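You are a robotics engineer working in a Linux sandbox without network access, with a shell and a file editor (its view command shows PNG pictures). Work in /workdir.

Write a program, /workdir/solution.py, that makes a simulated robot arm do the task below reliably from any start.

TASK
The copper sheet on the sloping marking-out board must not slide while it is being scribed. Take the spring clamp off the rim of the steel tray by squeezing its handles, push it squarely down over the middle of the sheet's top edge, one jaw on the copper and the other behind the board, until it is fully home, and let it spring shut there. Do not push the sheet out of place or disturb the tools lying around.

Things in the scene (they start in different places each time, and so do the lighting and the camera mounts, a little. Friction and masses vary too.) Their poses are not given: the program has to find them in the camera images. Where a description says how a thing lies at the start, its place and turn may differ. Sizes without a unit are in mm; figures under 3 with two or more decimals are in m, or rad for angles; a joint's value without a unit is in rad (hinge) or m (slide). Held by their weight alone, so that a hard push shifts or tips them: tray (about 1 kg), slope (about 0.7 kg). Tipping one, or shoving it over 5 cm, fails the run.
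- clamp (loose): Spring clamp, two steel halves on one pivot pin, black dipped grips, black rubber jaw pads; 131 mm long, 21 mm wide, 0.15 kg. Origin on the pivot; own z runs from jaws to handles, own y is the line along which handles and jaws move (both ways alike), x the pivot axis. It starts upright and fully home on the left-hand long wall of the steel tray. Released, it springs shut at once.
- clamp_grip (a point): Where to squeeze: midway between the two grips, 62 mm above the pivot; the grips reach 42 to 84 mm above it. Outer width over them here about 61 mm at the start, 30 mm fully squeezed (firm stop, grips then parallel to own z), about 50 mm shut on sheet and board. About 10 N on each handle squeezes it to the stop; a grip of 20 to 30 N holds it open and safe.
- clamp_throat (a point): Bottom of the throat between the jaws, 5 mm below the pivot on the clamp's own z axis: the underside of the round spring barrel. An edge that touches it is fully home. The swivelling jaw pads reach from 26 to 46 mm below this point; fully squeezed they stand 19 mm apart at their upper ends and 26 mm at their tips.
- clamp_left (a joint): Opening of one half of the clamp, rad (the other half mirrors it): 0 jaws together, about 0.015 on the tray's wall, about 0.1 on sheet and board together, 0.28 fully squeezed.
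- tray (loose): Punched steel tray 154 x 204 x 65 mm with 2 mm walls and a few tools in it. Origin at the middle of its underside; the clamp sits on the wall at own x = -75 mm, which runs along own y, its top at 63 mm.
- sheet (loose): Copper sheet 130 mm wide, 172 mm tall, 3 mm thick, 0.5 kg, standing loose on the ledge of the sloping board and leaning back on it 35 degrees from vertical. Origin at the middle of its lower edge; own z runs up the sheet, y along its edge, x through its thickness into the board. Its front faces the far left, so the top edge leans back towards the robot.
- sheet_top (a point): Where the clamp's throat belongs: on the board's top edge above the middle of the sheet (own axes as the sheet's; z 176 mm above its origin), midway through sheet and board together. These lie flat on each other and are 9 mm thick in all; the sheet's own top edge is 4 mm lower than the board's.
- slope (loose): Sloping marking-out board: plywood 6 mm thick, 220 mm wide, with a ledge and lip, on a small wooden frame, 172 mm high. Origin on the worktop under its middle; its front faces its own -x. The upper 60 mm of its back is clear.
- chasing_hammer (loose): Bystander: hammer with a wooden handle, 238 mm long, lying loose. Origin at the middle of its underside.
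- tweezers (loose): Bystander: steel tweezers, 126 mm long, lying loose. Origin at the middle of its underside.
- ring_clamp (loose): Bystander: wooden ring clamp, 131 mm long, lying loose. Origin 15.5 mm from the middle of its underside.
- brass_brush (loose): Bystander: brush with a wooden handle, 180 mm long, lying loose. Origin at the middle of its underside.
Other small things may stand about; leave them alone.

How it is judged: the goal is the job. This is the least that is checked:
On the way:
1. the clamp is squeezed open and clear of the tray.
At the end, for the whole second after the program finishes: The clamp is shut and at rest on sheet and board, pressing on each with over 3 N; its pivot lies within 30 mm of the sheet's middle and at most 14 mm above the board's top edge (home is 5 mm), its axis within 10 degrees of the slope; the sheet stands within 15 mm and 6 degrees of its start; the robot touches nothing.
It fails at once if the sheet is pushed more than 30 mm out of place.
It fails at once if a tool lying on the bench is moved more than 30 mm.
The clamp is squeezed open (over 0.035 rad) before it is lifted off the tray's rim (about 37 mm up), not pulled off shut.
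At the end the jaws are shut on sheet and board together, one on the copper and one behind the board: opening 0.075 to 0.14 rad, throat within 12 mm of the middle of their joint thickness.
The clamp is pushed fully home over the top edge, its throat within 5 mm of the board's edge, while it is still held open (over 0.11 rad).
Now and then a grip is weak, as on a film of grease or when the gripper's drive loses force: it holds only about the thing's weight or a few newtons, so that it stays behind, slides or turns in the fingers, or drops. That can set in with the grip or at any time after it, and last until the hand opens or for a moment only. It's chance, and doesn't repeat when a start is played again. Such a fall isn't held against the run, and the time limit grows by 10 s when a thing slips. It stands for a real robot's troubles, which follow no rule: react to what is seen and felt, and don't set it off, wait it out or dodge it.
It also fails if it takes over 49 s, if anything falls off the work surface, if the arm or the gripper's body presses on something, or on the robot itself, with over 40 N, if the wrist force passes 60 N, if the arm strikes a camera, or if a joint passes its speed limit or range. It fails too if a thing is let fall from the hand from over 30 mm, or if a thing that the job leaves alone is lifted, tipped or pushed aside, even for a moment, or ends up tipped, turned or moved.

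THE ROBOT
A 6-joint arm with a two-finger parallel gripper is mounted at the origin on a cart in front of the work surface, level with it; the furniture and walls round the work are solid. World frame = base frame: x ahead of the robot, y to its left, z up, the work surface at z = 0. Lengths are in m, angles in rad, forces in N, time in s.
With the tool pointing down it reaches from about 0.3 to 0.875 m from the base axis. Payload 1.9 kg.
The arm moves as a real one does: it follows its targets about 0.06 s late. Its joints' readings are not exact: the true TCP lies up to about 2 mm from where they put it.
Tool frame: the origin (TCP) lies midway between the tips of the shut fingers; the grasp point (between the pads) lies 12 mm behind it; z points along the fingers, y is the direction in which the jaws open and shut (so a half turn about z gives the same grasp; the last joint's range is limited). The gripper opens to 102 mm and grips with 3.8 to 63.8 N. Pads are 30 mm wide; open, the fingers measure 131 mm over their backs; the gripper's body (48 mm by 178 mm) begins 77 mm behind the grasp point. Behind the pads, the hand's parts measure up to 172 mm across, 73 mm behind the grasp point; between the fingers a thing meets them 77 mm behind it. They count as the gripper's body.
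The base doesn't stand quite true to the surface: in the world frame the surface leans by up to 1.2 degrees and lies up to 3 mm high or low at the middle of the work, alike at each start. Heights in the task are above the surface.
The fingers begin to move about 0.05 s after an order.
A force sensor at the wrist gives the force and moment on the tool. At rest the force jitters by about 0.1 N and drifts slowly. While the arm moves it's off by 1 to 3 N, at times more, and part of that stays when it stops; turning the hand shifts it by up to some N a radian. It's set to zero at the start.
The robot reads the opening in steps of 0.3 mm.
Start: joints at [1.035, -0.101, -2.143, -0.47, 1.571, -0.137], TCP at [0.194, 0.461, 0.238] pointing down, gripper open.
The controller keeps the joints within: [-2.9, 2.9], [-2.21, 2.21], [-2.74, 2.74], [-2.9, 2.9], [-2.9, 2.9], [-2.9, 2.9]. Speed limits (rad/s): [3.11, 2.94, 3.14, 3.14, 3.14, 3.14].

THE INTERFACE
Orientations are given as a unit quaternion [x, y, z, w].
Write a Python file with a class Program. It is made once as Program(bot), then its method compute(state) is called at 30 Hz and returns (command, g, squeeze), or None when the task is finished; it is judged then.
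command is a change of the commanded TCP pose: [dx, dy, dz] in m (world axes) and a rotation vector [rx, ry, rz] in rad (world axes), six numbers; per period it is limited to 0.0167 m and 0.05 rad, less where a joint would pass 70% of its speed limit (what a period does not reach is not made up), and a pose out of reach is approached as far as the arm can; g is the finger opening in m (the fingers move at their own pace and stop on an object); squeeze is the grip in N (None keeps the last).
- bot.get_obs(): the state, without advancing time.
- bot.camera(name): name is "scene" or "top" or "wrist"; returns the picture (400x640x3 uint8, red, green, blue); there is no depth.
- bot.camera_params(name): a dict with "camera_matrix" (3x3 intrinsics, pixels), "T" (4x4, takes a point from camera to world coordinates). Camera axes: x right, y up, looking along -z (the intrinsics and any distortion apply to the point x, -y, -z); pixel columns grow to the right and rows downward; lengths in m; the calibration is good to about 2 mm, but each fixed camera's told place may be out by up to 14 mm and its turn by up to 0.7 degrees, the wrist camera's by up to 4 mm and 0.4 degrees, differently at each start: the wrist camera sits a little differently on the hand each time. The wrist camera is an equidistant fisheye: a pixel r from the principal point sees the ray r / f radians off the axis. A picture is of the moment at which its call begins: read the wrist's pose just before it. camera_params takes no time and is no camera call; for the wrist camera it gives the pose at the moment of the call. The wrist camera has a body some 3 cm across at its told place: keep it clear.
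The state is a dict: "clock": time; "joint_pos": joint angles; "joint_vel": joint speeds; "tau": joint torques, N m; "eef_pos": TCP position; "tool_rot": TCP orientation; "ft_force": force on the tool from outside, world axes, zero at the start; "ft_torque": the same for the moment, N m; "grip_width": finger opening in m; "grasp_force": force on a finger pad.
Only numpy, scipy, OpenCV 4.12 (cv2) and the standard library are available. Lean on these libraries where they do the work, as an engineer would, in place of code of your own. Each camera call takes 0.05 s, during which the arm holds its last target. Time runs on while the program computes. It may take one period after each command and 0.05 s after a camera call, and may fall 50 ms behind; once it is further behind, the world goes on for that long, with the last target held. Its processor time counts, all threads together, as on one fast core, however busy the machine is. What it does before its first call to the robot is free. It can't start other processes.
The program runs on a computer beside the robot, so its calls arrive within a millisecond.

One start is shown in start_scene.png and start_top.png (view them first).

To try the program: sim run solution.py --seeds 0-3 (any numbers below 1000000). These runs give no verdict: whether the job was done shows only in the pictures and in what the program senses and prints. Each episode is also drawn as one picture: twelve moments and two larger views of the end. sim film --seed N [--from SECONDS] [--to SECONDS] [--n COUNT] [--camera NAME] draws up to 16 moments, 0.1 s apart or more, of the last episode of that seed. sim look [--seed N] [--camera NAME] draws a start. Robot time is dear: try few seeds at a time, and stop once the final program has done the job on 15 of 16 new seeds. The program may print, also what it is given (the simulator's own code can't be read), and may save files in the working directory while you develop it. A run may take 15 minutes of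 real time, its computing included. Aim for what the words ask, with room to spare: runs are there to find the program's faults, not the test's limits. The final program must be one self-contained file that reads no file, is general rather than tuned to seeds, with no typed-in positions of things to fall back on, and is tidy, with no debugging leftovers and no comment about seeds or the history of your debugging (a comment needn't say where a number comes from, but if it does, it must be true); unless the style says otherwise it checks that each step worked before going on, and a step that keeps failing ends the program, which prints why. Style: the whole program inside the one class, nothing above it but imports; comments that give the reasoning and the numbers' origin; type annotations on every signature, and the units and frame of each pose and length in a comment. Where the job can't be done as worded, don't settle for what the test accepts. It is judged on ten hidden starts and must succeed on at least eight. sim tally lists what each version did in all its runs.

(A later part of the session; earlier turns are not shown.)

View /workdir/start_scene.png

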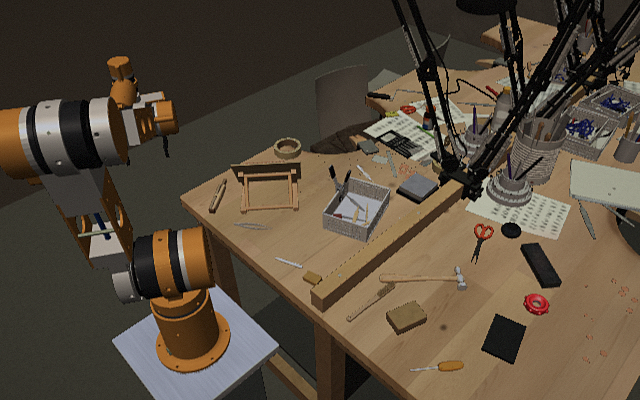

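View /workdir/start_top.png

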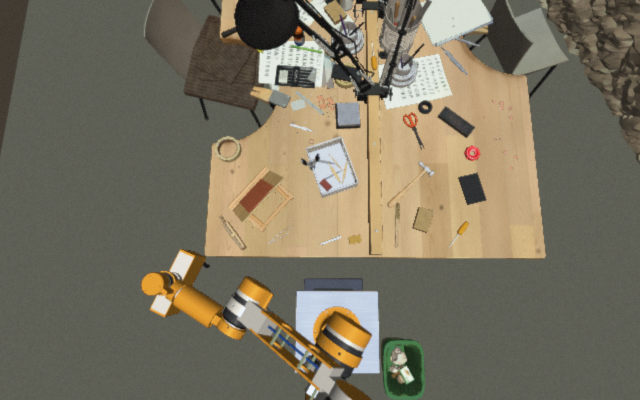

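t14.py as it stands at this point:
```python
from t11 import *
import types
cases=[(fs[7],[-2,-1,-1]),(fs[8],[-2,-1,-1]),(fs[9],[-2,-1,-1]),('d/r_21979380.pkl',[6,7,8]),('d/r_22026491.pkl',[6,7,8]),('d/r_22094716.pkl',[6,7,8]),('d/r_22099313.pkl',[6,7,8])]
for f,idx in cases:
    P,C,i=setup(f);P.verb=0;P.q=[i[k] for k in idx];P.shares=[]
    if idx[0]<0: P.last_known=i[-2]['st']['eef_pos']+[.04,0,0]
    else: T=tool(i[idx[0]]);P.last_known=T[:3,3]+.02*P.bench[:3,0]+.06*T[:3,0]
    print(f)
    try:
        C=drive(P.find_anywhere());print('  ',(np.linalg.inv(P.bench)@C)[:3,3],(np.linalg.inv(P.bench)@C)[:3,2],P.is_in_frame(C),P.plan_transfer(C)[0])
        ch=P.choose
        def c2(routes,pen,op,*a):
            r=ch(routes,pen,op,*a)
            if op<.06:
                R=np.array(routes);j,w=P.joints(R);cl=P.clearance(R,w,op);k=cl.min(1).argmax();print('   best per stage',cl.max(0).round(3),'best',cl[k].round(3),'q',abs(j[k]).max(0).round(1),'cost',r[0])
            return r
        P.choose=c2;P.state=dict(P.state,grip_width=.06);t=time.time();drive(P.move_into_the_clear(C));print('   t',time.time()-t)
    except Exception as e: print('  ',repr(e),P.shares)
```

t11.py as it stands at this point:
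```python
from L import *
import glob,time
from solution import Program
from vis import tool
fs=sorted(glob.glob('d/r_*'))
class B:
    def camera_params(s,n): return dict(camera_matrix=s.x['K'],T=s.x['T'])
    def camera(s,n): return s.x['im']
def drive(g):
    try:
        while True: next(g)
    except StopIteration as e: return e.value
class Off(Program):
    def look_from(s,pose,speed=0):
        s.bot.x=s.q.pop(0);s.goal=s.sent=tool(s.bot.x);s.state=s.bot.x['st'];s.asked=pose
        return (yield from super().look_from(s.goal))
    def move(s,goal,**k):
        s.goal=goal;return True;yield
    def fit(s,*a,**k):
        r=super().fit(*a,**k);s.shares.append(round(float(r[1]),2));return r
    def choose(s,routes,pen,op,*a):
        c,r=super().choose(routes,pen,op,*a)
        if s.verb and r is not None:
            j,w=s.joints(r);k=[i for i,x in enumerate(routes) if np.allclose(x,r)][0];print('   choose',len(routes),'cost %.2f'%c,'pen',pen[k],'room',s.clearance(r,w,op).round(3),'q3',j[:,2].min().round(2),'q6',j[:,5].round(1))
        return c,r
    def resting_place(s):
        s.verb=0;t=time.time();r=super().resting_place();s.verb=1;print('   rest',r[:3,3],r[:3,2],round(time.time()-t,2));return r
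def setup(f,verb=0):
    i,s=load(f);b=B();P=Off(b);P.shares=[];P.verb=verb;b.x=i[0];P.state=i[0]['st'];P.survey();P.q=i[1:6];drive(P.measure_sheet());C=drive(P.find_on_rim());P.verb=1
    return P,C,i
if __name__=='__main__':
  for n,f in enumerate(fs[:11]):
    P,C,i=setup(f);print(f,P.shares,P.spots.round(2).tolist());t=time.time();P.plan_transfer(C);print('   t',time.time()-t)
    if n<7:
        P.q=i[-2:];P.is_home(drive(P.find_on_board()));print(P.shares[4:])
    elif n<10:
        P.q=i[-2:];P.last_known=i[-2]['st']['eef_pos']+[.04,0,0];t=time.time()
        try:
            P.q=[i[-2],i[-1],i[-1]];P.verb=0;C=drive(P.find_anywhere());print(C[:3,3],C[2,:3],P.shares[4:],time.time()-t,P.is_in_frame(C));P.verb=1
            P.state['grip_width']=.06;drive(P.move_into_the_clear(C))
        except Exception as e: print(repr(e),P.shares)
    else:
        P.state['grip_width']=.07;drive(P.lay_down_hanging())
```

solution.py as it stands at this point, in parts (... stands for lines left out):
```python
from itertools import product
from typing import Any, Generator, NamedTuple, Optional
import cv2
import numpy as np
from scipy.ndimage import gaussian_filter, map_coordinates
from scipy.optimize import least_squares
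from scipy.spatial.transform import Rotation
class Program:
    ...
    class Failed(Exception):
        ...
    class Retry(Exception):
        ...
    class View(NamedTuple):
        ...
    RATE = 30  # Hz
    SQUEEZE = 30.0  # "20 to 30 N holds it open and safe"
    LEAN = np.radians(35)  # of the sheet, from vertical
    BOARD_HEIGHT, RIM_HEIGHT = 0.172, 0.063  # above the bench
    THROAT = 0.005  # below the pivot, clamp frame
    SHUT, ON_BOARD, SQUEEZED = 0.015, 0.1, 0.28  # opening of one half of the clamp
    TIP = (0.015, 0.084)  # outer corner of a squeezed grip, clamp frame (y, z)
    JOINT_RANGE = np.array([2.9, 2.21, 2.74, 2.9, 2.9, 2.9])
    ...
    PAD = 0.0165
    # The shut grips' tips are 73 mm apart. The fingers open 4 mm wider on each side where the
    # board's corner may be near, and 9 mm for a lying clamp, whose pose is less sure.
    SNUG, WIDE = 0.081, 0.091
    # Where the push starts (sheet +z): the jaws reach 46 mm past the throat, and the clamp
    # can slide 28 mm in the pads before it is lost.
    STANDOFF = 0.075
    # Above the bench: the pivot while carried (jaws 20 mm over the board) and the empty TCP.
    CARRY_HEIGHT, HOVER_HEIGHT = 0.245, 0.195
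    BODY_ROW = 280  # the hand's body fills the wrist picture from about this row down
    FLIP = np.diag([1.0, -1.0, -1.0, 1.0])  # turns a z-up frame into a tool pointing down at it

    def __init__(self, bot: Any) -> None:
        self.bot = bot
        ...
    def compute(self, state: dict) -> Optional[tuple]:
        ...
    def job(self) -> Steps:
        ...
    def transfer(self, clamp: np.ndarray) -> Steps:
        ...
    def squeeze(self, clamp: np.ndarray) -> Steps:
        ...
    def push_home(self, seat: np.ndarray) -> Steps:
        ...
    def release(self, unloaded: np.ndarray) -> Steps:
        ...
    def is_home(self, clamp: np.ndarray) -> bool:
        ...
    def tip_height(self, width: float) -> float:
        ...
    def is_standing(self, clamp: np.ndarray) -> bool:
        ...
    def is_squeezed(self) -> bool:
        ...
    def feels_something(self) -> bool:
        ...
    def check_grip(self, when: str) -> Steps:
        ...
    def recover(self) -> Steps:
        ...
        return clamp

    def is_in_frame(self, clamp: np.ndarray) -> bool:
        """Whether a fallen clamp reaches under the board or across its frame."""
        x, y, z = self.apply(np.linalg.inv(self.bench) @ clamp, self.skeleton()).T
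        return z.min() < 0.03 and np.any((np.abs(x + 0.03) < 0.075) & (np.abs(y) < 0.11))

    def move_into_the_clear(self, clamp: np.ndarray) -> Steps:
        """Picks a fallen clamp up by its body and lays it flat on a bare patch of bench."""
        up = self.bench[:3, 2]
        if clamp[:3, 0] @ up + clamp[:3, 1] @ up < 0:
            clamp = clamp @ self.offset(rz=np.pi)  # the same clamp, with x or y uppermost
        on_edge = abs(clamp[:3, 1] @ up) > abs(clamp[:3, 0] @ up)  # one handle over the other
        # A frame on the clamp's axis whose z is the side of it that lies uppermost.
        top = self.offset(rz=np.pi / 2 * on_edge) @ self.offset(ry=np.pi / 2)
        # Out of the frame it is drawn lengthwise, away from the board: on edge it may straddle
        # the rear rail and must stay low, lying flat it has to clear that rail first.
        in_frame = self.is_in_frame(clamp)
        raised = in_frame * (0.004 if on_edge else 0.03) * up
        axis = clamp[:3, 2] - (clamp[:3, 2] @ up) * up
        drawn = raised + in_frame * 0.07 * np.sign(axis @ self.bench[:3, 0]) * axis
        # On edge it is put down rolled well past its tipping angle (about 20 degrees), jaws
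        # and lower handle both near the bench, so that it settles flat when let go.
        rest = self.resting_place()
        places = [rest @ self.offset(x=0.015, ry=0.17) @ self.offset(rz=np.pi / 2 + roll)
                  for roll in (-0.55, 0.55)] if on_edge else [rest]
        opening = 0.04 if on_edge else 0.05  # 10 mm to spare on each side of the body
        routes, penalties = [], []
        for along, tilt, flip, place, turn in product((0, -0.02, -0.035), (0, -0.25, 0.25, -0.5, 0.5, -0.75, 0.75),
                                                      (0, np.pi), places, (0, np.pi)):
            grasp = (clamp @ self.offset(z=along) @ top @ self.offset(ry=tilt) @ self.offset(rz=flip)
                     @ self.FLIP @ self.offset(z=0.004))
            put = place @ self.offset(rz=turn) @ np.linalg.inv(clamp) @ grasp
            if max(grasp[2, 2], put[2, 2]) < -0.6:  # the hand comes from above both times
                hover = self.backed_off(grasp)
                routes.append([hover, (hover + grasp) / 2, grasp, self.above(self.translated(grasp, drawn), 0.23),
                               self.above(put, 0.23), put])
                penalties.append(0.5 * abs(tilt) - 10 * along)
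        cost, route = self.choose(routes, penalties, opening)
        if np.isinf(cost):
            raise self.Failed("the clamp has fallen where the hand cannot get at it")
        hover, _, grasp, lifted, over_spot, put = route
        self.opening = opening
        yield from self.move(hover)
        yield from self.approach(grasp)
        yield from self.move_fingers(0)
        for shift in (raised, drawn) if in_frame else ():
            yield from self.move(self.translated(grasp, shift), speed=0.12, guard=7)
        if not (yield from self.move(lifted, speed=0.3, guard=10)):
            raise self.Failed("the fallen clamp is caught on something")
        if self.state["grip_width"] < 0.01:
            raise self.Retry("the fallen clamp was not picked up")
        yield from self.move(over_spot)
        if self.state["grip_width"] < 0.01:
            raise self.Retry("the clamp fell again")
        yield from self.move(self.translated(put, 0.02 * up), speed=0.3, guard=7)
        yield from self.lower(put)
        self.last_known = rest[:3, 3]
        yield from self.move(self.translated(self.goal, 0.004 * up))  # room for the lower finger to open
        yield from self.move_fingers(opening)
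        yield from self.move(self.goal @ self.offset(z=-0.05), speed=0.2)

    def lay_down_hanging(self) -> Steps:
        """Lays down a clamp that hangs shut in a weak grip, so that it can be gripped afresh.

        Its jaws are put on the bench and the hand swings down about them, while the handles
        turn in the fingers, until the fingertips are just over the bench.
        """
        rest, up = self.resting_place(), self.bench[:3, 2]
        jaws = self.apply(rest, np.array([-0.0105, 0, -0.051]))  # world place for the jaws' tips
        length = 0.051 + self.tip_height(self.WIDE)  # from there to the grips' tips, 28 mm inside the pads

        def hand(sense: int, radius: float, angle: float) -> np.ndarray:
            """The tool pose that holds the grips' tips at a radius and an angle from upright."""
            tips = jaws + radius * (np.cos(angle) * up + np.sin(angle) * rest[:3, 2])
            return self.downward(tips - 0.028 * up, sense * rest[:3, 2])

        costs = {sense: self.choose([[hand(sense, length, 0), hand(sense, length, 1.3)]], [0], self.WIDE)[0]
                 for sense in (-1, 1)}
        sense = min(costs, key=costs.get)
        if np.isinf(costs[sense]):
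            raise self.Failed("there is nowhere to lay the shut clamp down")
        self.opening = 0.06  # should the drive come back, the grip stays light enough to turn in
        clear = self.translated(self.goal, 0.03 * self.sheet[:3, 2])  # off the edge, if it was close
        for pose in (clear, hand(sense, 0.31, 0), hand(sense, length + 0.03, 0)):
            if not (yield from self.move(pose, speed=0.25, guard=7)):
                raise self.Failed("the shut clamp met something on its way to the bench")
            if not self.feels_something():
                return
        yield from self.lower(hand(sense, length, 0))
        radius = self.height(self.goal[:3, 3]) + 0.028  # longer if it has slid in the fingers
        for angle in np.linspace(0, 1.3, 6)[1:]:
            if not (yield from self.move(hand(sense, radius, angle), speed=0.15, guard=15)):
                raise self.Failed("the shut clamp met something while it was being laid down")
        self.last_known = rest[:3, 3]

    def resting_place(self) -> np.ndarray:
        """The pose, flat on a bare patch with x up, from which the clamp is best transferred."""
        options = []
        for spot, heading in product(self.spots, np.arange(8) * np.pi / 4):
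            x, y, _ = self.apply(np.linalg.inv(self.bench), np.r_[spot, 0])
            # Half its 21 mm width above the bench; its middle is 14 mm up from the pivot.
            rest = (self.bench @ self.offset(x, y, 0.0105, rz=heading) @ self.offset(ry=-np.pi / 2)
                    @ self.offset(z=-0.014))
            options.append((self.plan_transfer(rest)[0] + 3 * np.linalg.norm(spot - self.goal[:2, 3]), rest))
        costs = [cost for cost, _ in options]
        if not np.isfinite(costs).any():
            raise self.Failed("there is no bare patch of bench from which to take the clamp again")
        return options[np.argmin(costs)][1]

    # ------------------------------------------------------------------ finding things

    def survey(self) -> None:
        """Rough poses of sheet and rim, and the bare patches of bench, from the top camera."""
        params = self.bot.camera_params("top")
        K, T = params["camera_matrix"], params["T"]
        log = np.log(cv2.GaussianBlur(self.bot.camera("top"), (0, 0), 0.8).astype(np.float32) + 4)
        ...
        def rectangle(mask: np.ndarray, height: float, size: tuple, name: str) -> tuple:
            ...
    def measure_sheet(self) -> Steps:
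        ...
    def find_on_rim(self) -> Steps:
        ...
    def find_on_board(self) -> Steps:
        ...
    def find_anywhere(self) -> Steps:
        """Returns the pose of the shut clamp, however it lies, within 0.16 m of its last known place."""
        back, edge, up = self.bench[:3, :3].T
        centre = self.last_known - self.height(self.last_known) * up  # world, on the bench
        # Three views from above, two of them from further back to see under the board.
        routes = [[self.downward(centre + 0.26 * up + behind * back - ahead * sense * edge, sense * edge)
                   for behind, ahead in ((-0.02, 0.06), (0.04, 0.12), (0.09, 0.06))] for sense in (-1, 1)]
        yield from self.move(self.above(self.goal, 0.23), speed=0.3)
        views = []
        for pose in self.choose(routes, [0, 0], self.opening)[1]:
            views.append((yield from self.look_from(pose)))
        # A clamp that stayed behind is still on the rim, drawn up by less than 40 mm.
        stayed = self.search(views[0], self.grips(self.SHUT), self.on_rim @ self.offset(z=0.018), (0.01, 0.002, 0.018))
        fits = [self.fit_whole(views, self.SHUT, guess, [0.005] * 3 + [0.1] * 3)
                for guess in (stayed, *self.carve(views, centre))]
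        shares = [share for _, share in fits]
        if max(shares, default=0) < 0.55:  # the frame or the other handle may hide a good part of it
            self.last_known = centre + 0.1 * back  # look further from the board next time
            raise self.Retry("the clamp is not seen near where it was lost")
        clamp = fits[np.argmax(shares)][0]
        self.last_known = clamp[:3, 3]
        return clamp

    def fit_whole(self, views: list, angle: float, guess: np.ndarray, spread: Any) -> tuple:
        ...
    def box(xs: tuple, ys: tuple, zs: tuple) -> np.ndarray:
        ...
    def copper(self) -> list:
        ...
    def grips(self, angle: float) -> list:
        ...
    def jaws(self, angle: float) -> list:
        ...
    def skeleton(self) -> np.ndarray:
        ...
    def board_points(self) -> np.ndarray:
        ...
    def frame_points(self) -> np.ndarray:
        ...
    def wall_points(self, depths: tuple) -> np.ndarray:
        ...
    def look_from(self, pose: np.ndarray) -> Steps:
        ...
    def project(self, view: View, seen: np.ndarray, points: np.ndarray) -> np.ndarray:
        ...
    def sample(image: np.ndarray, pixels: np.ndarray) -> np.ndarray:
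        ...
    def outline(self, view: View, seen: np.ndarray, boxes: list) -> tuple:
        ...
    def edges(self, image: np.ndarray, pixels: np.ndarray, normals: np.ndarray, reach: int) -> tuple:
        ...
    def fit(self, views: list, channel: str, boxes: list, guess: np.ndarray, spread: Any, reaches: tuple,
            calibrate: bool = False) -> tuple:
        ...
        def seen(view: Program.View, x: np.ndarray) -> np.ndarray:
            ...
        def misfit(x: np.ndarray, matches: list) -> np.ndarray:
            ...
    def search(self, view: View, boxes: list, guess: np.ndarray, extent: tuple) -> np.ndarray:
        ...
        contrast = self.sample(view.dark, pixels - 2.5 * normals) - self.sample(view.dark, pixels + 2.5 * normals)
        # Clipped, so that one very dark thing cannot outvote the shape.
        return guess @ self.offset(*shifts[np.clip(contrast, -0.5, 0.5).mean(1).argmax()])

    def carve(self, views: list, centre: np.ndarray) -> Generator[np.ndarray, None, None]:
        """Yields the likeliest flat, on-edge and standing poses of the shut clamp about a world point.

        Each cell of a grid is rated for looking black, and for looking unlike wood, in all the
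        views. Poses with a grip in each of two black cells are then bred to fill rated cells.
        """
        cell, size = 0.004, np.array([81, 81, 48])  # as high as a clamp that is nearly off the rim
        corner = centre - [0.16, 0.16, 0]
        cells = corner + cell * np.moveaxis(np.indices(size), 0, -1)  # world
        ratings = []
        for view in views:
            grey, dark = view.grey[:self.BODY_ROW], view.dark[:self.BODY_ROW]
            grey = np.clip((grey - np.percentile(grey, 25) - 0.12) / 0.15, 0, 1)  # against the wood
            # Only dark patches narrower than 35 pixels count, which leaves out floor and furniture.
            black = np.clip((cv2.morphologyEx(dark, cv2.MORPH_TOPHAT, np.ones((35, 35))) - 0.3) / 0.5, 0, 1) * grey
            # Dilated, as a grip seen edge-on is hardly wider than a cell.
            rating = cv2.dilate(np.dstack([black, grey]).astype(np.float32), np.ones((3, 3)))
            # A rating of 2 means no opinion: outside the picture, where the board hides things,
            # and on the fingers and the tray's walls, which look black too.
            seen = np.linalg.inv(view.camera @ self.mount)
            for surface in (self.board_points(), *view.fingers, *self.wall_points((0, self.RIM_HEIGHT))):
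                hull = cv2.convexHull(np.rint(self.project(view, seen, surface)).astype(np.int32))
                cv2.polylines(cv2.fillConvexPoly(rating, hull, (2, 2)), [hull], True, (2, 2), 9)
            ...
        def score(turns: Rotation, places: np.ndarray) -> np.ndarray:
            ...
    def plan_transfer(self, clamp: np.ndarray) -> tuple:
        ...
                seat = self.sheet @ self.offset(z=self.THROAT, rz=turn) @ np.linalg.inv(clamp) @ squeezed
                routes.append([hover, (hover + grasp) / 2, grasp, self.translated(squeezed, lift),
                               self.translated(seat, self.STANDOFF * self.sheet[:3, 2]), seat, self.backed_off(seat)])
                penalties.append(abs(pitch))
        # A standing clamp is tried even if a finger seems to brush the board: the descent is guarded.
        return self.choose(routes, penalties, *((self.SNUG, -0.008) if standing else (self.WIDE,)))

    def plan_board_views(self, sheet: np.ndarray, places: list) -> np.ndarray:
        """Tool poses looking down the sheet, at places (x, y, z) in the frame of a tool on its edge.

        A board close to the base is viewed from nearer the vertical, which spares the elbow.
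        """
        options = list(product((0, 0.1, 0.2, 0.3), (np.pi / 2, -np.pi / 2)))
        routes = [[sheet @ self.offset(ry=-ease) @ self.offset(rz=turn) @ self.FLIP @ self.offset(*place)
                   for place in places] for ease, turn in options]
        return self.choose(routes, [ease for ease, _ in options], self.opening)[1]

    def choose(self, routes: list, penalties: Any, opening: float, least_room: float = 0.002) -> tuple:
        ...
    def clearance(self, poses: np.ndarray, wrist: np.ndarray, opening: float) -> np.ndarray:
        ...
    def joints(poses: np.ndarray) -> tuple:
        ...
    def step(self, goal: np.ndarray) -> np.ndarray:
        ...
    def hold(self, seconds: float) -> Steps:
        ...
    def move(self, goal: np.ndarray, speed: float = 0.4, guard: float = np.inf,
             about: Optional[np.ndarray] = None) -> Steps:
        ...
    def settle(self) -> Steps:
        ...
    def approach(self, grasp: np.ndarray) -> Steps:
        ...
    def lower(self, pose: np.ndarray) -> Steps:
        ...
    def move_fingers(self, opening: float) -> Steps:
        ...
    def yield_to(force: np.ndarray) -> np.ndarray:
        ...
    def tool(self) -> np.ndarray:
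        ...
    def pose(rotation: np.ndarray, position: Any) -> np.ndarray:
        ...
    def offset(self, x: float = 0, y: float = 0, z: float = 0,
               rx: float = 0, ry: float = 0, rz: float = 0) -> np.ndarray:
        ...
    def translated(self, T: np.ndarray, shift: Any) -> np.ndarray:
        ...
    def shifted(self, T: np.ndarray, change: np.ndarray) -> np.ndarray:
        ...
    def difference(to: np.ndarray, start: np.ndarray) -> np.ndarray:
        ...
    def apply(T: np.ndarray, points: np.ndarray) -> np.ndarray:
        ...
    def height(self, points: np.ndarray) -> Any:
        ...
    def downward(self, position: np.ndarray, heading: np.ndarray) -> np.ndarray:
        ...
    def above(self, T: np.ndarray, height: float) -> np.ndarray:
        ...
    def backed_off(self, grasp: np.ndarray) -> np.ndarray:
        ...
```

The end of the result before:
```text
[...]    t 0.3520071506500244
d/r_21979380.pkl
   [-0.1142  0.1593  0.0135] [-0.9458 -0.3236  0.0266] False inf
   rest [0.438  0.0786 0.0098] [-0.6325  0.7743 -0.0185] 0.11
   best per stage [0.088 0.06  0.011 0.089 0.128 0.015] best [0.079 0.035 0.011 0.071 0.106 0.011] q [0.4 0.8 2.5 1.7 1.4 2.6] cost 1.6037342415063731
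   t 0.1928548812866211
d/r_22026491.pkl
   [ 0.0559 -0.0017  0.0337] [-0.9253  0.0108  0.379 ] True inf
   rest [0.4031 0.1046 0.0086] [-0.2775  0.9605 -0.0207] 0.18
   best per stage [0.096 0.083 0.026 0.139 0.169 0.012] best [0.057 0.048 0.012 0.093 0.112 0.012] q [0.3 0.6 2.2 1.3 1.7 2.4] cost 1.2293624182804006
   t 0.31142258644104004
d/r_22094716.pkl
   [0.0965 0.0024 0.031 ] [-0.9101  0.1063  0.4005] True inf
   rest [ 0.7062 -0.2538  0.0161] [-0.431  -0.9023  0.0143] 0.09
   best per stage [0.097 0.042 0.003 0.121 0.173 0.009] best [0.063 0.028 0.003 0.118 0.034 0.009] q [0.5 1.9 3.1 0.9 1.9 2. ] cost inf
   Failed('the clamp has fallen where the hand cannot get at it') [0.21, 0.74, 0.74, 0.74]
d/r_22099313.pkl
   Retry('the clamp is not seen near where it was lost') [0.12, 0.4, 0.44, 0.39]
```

```bash
cd /workdir; cat > t15.py <<'E'
from t11 import *
import solution
o=[];rm=cv2.remap
def spy(r,*a,**k): o.append(r.copy());return rm(r,*a,**k)
cv2.remap=spy
gf=solution.gaussian_filter;V=[]
def g2(*a): V.append(gf(*a));return V[-1]
solution.gaussian_filter=g2
for f,idx in [('d/r_22026491.pkl',[9,10,11]),('d/r_22099313.pkl',[6,7,8]),('d/r_22099313.pkl',[9,10,11])]:
    P,C,i=setup(f);P.verb=0;P.q=[i[k] for k in idx];T=tool(i[idx[0]]);P.last_known=T[:3,3]+.02*P.bench[:3,0]+.06*T[:3,0]
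    try: drive(P.find_anywhere())
    except Exception as e: print(e)
rows=[]
for k in range(3):
    r=[np.dstack([(x[...,0]>1.5)*255,(x[...,1]<1.5)*x[...,1]*100,(x[...,0]<1.5)*x[...,0]*255]).astype(np.uint8)[:,60:580] for x in o[3*k:3*k+3]]
    v=cv2.resize((V[k][...,0].max(2)*255).astype(np.uint8),(280,280),interpolation=0);rows.append(np.hstack(r+[np.dstack([v]*3)]))
cv2.imwrite('m.png',np.vstack(rows))
E
python3 t15.py
```

View /workdir/m.png

```text
the clamp is not seen near where it was lost
the clamp is not seen near where it was lost
the clamp is not seen near where it was lost
```

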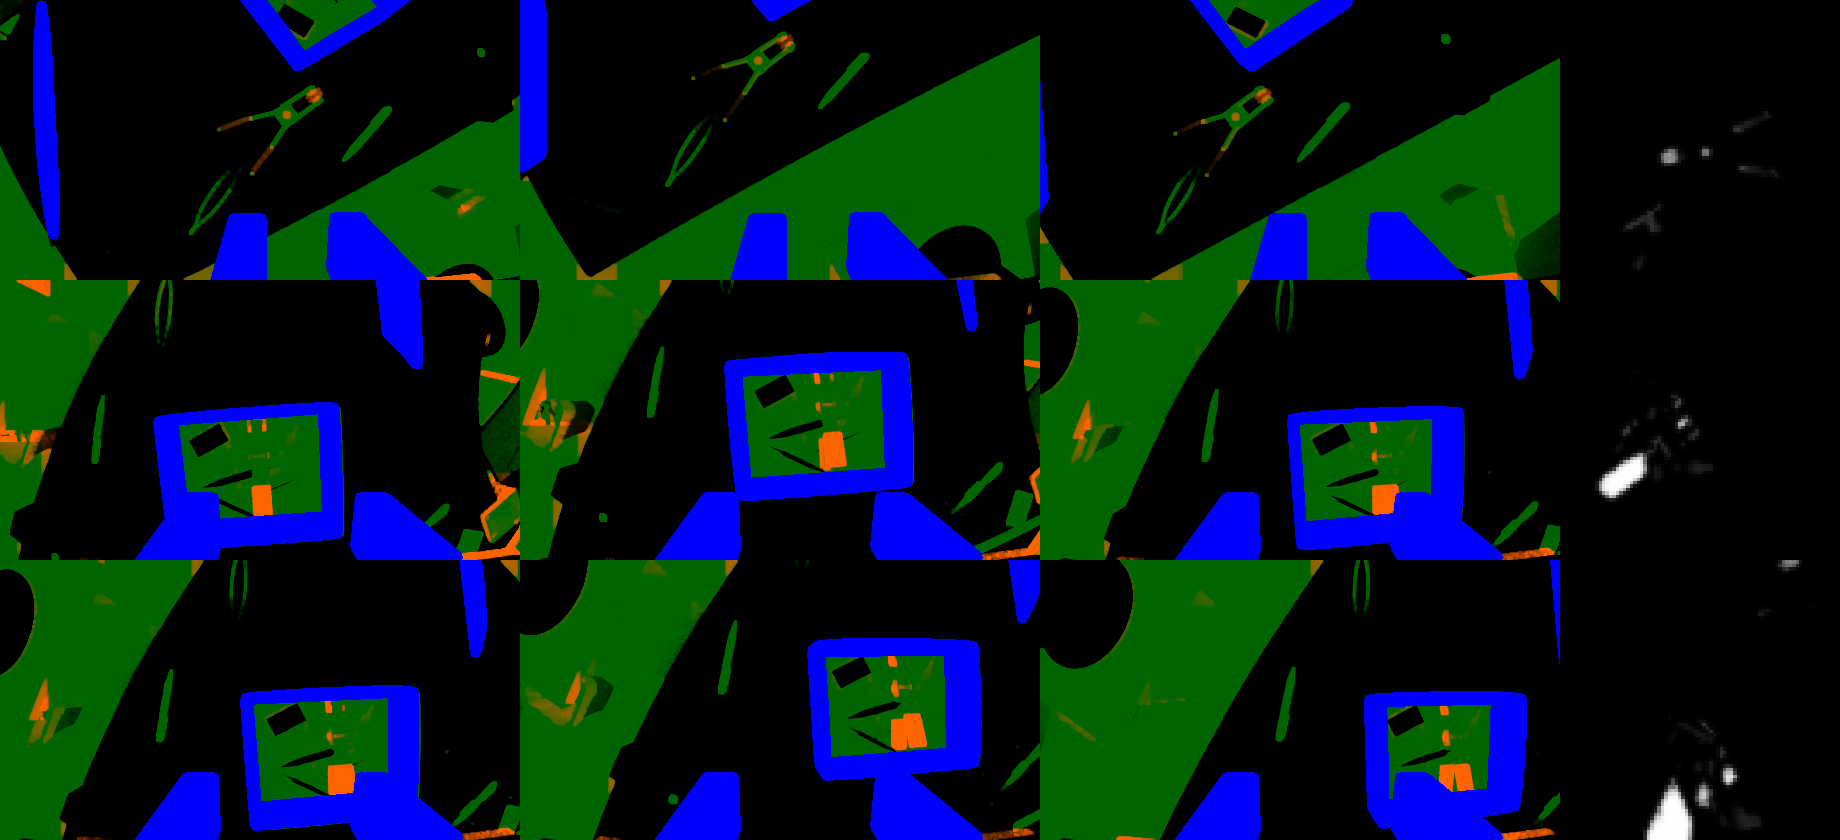

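```bash
cd /workdir; python3 - <<'E'
s=open('solution.py').read()
def rep(a,b,n=1):
    global s
    assert s.count(a)==n,(a,s.count(a))
    s=s.replace(a,b)
def between(a,b,new):
    global s
    i=s.index(a);j=s.index(b,i);s=s[:i]+new+s[j:]
between("            grey = np.clip((grey - np.percentile","            # Dilated, as","""            # Only patches narrower than 35 pixels count, which leaves out floor and furniture. The
            # levels are from trial pictures; the last factor tells rubber from shaded wood.
            black, steel = (cv2.morphologyEx(image, cv2.MORPH_TOPHAT, np.ones((35, 35))) for image in (dark, dark + grey))
            black = np.clip((black - 0.3) / 0.5, 0, 1) * np.clip((grey - np.percentile(grey, 20)) / 0.15, 0, 1)
            steel = np.clip((steel - 0.12) / 0.2, 0, 1)
""")
rep("np.dstack([black, grey])","np.dstack([black, steel])")
rep("for looking black, and for looking unlike wood, in all the\n        views.","for looking black, and for standing out as steel does, in all the\n        views.")
open('solution.py','w').write(s)
E
python3 t13.py | head -16
```

View /workdir/m.png

```text
d/r_21857770.pkl [0.4927 0.254 ] 0.0312 [-0.02  0.92  0.39] [0.38, 0.65, 0.68, 0.71] 1.52 True
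d/r_21862060.pkl [0.4885 0.3014] 0.025 [ 0.94 -0.06 -0.34] [0.13, 0.87, 0.87, 0.68] 1.55 True
d/r_21866355.pkl [0.4647 0.2722] 0.0332 [-0.01 -0.92  0.39] [0.3, 0.49, 0.75, 0.75] 1.49 True
d/r_21979380.pkl [0.6405 0.2771] 0.0134 [-1.   -0.06  0.03] [0.28, 0.9, 0.78, 0.26] 1.39 False
d/r_21979380.pkl [0.6406 0.2765] 0.0118 [-0.99  0.07  0.09] [0.28, 0.86, 0.83, 0.23] 1.3 False
d/r_21979380.pkl [0.4369 0.0801] 0.0106 [-1.   -0.02  0.07] [0.29, 0.94, 0.47, 0.27] 1.31 False
d/r_21979380.pkl [0.4369 0.08  ] 0.011 [1.   0.02 0.06] [0.27, 0.93, 0.46, 0.36] 1.34 False
d/r_21996606.pkl [0.5066 0.2631] 0.0331 [-0.01 -0.93  0.38] [0.18, 0.31, 0.6, 0.64] 1.51 True
d/r_21798540.pkl [0.5719 0.1177] 0.0693 [-0.01 -0.01  1.  ] [0.85, 0.85, 0.33, 0.85] 1.33 False
d/r_21816173.pkl [0.6038 0.0884] 0.0684 [ 0.03 -0.01  1.  ] [0.83, 0.29, 0.35, 0.55] 1.53 False
d/r_22048957.pkl [0.5187 0.0861] 0.0896 [-0.01 -0.01  1.  ] [0.87, 0.59, 0.4, 0.87] 1.37 False
d/r_22026491.pkl [0.5039 0.2588] 0.0396 [-0.01 -0.97  0.23] [0.18, 0.26, 0.6, 0.6] 1.61 True
d/r_22026491.pkl [0.4168 0.1048] 0.009 [ 1.   -0.05  0.08] [0.22, 0.87, 0.87, 0.33] 1.21 False
d/r_22094716.pkl [0.4982 0.1494] 0.031 [0.39 0.83 0.4 ] [0.21, 0.74, 0.74, 0.74] 1.43 True
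d/r_22099313.pkl [0.5508 0.1155] 0.0291 [-0.01  1.    0.06] [0.12, 0.31, 0.39, 0.64] 1.46 False
d/r_22099313.pkl the clamp is not seen near where it was lost [0.14, 0.38, 0.41, 0.4]
```

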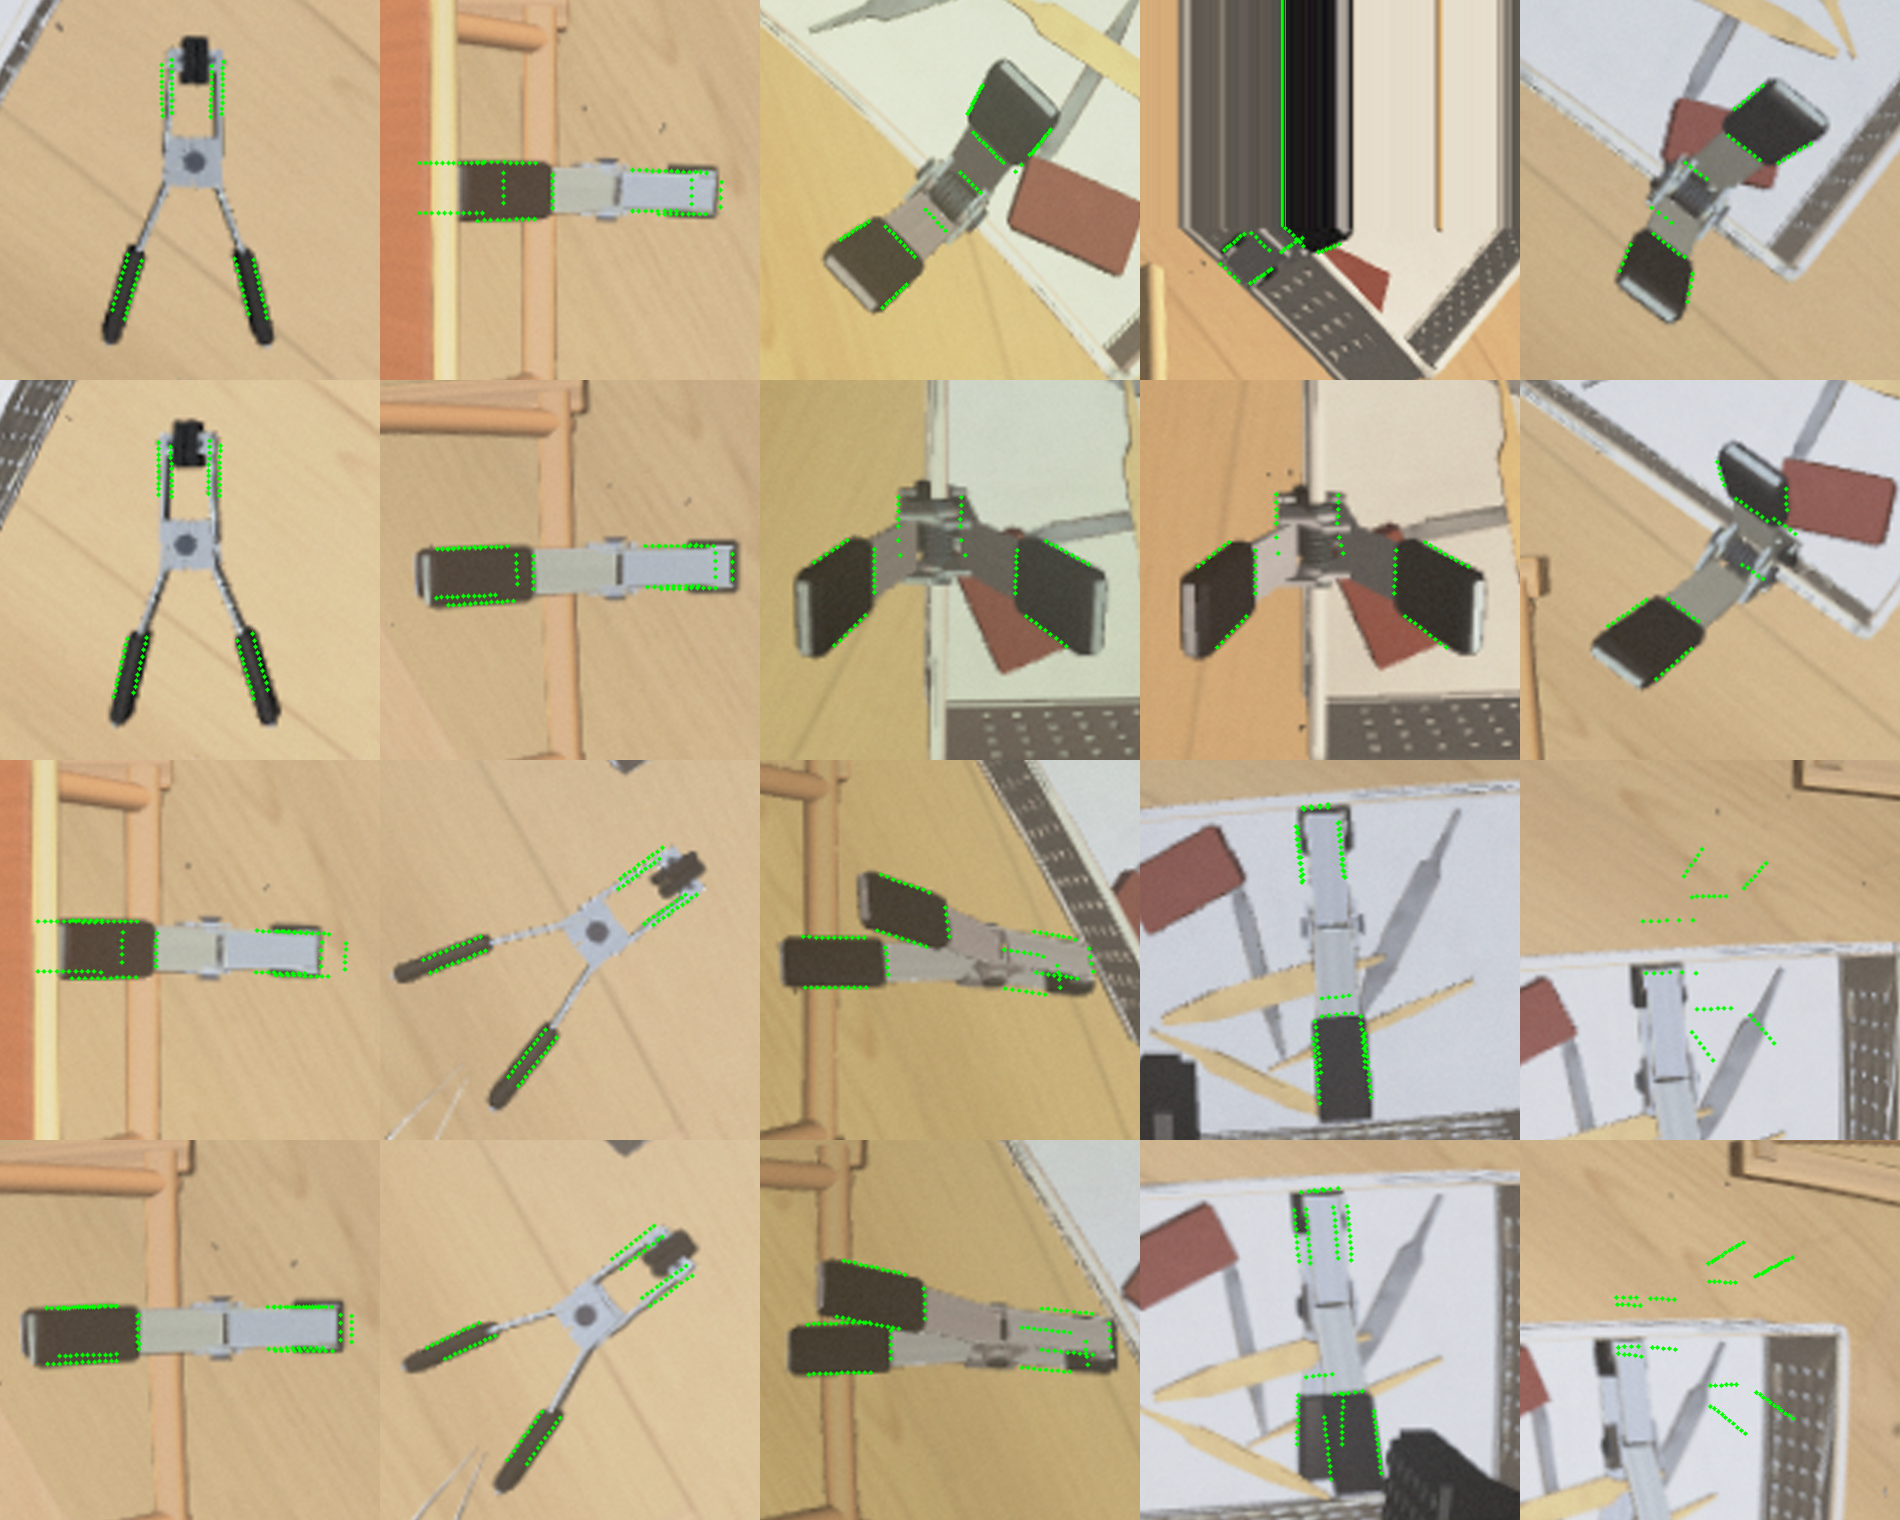

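```bash
cd /workdir; python3 - <<'E'
s=open('solution.py').read()
def rep(a,b,n=1):
    global s
    assert s.count(a)==n,(a,s.count(a))
    s=s.replace(a,b)
def between(a,b,new):
    global s
    i=s.index(a);j=s.index(b,i);s=s[:i]+new+s[j:]
between("    def move_into_the_clear","    def lay_down_hanging",'''    def move_into_the_clear(self, clamp: np.ndarray) -> Steps:
        """Picks a fallen clamp up by its body and lays it flat on a bare patch of bench."""
        back, _, up = self.bench[:3, :3].T
        if (clamp[:3, 0] + clamp[:3, 1]) @ up < 0:
            clamp = clamp @ self.offset(rz=np.pi)  # the same clamp, with +x or +y uppermost
        on_edge = clamp[:3, 1] @ up > clamp[:3, 0] @ up  # one handle over the other
        opening = 0.04 if on_edge else 0.05  # 10 mm or more to spare on each side of the body
        shifts = [np.zeros(3)]  # world, from where it lies, before it is lifted
        if self.is_in_frame(clamp):
            # It is drawn out lengthwise until it is past the rear rail (bench x = 0.05). On edge
            # it may straddle that rail and must stay low; lying flat it has to clear it first.
            raised = (0.004 if on_edge else 0.03) * up
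            axis = (clamp[:3, 2] - (clamp[:3, 2] @ up) * up) * np.sign(clamp[:3, 2] @ back)
            inside = 0.05 - self.apply(np.linalg.inv(self.bench) @ clamp, self.skeleton())[:, 0].min()
            shifts = [raised, raised + min(inside / max(axis @ back, 0.1), 0.09) * axis]
        cost, route = self.plan_pick_up(clamp, on_edge, shifts[-1], opening)
        if np.isinf(cost):
            raise self.Failed("the clamp has fallen where the hand cannot get at it")
        hover, _, grasp, lifted, over_spot, put = route
        self.opening = opening
        yield from self.move(hover)
        yield from self.approach(grasp)
        yield from self.move_fingers(0)
        for shift in shifts:
            yield from self.move(self.translated(grasp, shift), speed=0.12, guard=7)
        if not (yield from self.move(lifted, speed=0.3, guard=10)):
            raise self.Failed("the fallen clamp is caught on something")
        for pose in (over_spot, self.translated(put, 0.02 * up)):
            if self.state["grip_width"] < 0.01:  # the body is at least 16 mm wide
                raise self.Retry("the fallen clamp is not in the hand")
            self.last_known = self.goal[:3, 3]
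            yield from self.move(pose, speed=0.3, guard=10)
        yield from self.lower(put)
        self.last_known = put[:3, 3]
        yield from self.move(self.translated(self.goal, 0.004 * up))  # room for the lower finger to open
        yield from self.move_fingers(opening)
        yield from self.move(self.goal @ self.offset(z=-0.05), speed=0.2)

''')
rep('''    def plan_board_views''','''    def plan_pick_up(self, clamp: np.ndarray, on_edge: bool, drawn: np.ndarray, opening: float) -> tuple:
        """The cost and tool poses of the best way to carry a fallen clamp by its body to a resting place.

        The clamp lies with +y (on edge) or +x uppermost and is first shifted by drawn (world).
        """
        top = self.offset(rz=np.pi / 2 * on_edge) @ self.offset(ry=np.pi / 2)  # z out of its upper side
        places = self.resting_places()
        if on_edge:
            # A finger would be under it if it were laid flat. So it is put down rolled well past
            # its tipping angle (about 20 degrees), jaws and lower handle on the bench, and settles.
            places = [place @ self.offset(x=0.015, ry=0.17) @ self.offset(rz=np.pi / 2 + roll)
                      for place, roll in product(places, (-0.55, 0.55))]
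        routes, penalties = [], []
        for along, tilt, flip in product((0, -0.02, -0.035), (0, -0.25, 0.25, -0.5, 0.5), (0, np.pi)):
            # At the pivot or nearer the jaws, with the fingertips 4 mm past its axis.
            hold = (self.offset(z=along) @ top @ self.offset(ry=tilt) @ self.offset(rz=flip)
                    @ self.FLIP @ self.offset(z=0.004))  # clamp frame
            grasp = clamp @ hold
            hover, lifted = self.backed_off(grasp), self.above(self.translated(grasp, drawn), self.CARRY_HEIGHT)
            for place, turn in product(places, (0, np.pi)):
                put = place @ self.offset(rz=turn) @ hold
                if max(grasp[2, 2], put[2, 2]) < -0.6:  # the hand comes from above both times
                    routes.append([hover, (hover + grasp) / 2, grasp, lifted, self.above(put, self.CARRY_HEIGHT), put])
                    penalties.append(0.5 * abs(tilt) - 10 * along)
        return self.choose(routes, penalties, opening, 0)

    def plan_board_views''')
between("    def resting_place(","        options = []",'''    def resting_places(self) -> list:
        """Up to four poses, flat on a bare patch with x up, from which the clamp is best transferred."""
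''')
between("        options = []\n        for spot","        for spot","        rests, costs = [], []\n")
between("            options.append((self.plan_transfer(rest)","    # ------------------------------------------------------------------ finding",'''            rests.append(rest)
            costs.append(self.plan_transfer(rest)[0] + 3 * np.linalg.norm(spot - self.goal[:2, 3]))
        if not np.isfinite(costs).any():
            raise self.Failed("there is no bare patch of bench from which to take the clamp again")
        return [rests[i] for i in np.argsort(costs)[:4] if np.isfinite(costs[i])]

''')
rep("self.resting_place(), self","self.resting_places()[0], self")
rep("self.above(self.goal, 0.23)","self.above(self.goal, self.CARRY_HEIGHT)")
rep("# Above the bench: the pivot while carried (jaws 20 mm over the board) and the empty TCP.","# Above the bench: the carried pivot (jaws 20 mm over the board), and the TCP before a grasp.")
open('solution.py','w').write(s)
E
sed -i 's/def resting_place(s)/def resting_places(s)/; s/super().resting_place()/super().resting_places()/; s/r\[:3,3\],r\[:3,2\]/len(r),r[0][:3,3],r[0][:3,2]/' t11.py inj.txt; python3 t14.py | grep -v choose
```

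```text
d/r_21857770.pkl
   [0.0561 0.0287 0.0312] [-0.8675  0.3104  0.3886] True inf
   rest 4 [ 0.5733 -0.281   0.0191] [ 0.1994  0.9797 -0.0203] 0.2
   best per stage [0.119 0.067 0.019 0.122 0.226 0.012] best [0.061 0.043 0.01  0.1   0.197 0.01 ] q [0.7 0.8 2.5 1.9 1.9 3. ] cost 1.4688074978369567
   t 0.5093328952789307
d/r_21862060.pkl
   [0.0152 0.0002 0.025 ] [-0.7172 -0.6079 -0.3408] True inf
   rest 4 [ 0.4372 -0.0348  0.0117] [ 0.1438 -0.9894  0.0189] 0.17
   best per stage [ 0.105  0.014 -0.015  0.076  0.185  0.015] best [ 0.024  0.014 -0.015  0.076  0.131  0.001] q [0.3 0.6 2.5 1.6 1.7 1.9] cost inf
   Failed('the clamp has fallen where the hand cannot get at it') [0.13, 0.87, 0.87, 0.68]
d/r_21866355.pkl
   [ 0.095  -0.0026  0.0332] [-0.9214  0.0253  0.3878] True inf
   rest 4 [ 0.694  -0.0323  0.0131] [-0.2005 -0.9795  0.0169] 0.2
   best per stage [0.135 0.056 0.035 0.142 0.223 0.012] best [0.095 0.056 0.025 0.099 0.125 0.012] q [0.4 0.9 2.3 1.5 2.  0.6] cost 1.1720456674133355
   t 0.5256972312927246
d/r_21979380.pkl
   [-0.1142  0.1593  0.0134] [-0.9458 -0.3236  0.0257] False inf
   rest 4 [0.438  0.0786 0.0098] [-0.6325  0.7743 -0.0185] 0.16
   best per stage [0.089 0.047 0.011 0.095 0.192 0.015] best [0.079 0.035 0.011 0.084 0.121 0.011] q [0.4 0.8 2.5 1.7 1.4 2.6] cost 1.5467139294823522
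   t 0.34200239181518555
d/r_22026491.pkl
   [ 0.0613 -0.002   0.0396] [-0.9724  0.0175  0.2325] True inf
   rest 4 [0.4031 0.1046 0.0086] [-0.2775  0.9605 -0.0207] 0.17
   best per stage [0.106 0.086 0.035 0.151 0.196 0.012] best [0.042 0.032 0.015 0.113 0.121 0.012] q [0.4 0.5 2.1 1.1 1.5 1.7] cost 1.1731950832405407
   t 0.4940910339355469
d/r_22094716.pkl
   [0.0965 0.0025 0.031 ] [-0.9092  0.1061  0.4026] True inf
   rest 4 [ 0.7062 -0.2538  0.0161] [-0.431  -0.9023  0.0143] 0.09
   best per stage [0.098 0.042 0.003 0.128 0.218 0.012] best [0.064 0.028 0.003 0.098 0.034 0.009] q [0.5 2.  3.1 0.9 1.9 2. ] cost 2.044654874509984
   t 0.3173484802246094
d/r_22099313.pkl
   [0.1105 0.2308 0.0291] [-0.1022  0.9927  0.0635] False inf
   rest 4 [ 0.6869 -0.0301  0.0131] [-0.227  -0.9738  0.0146] 0.16
   best per stage [0.113 0.055 0.031 0.112 0.233 0.012] best [0.113 0.054 0.03  0.091 0.104 0.012] q [0.6 1.  2.1 0.9 1.7 2. ] cost 0.9833380074657918
   t 0.47957944869995117
```

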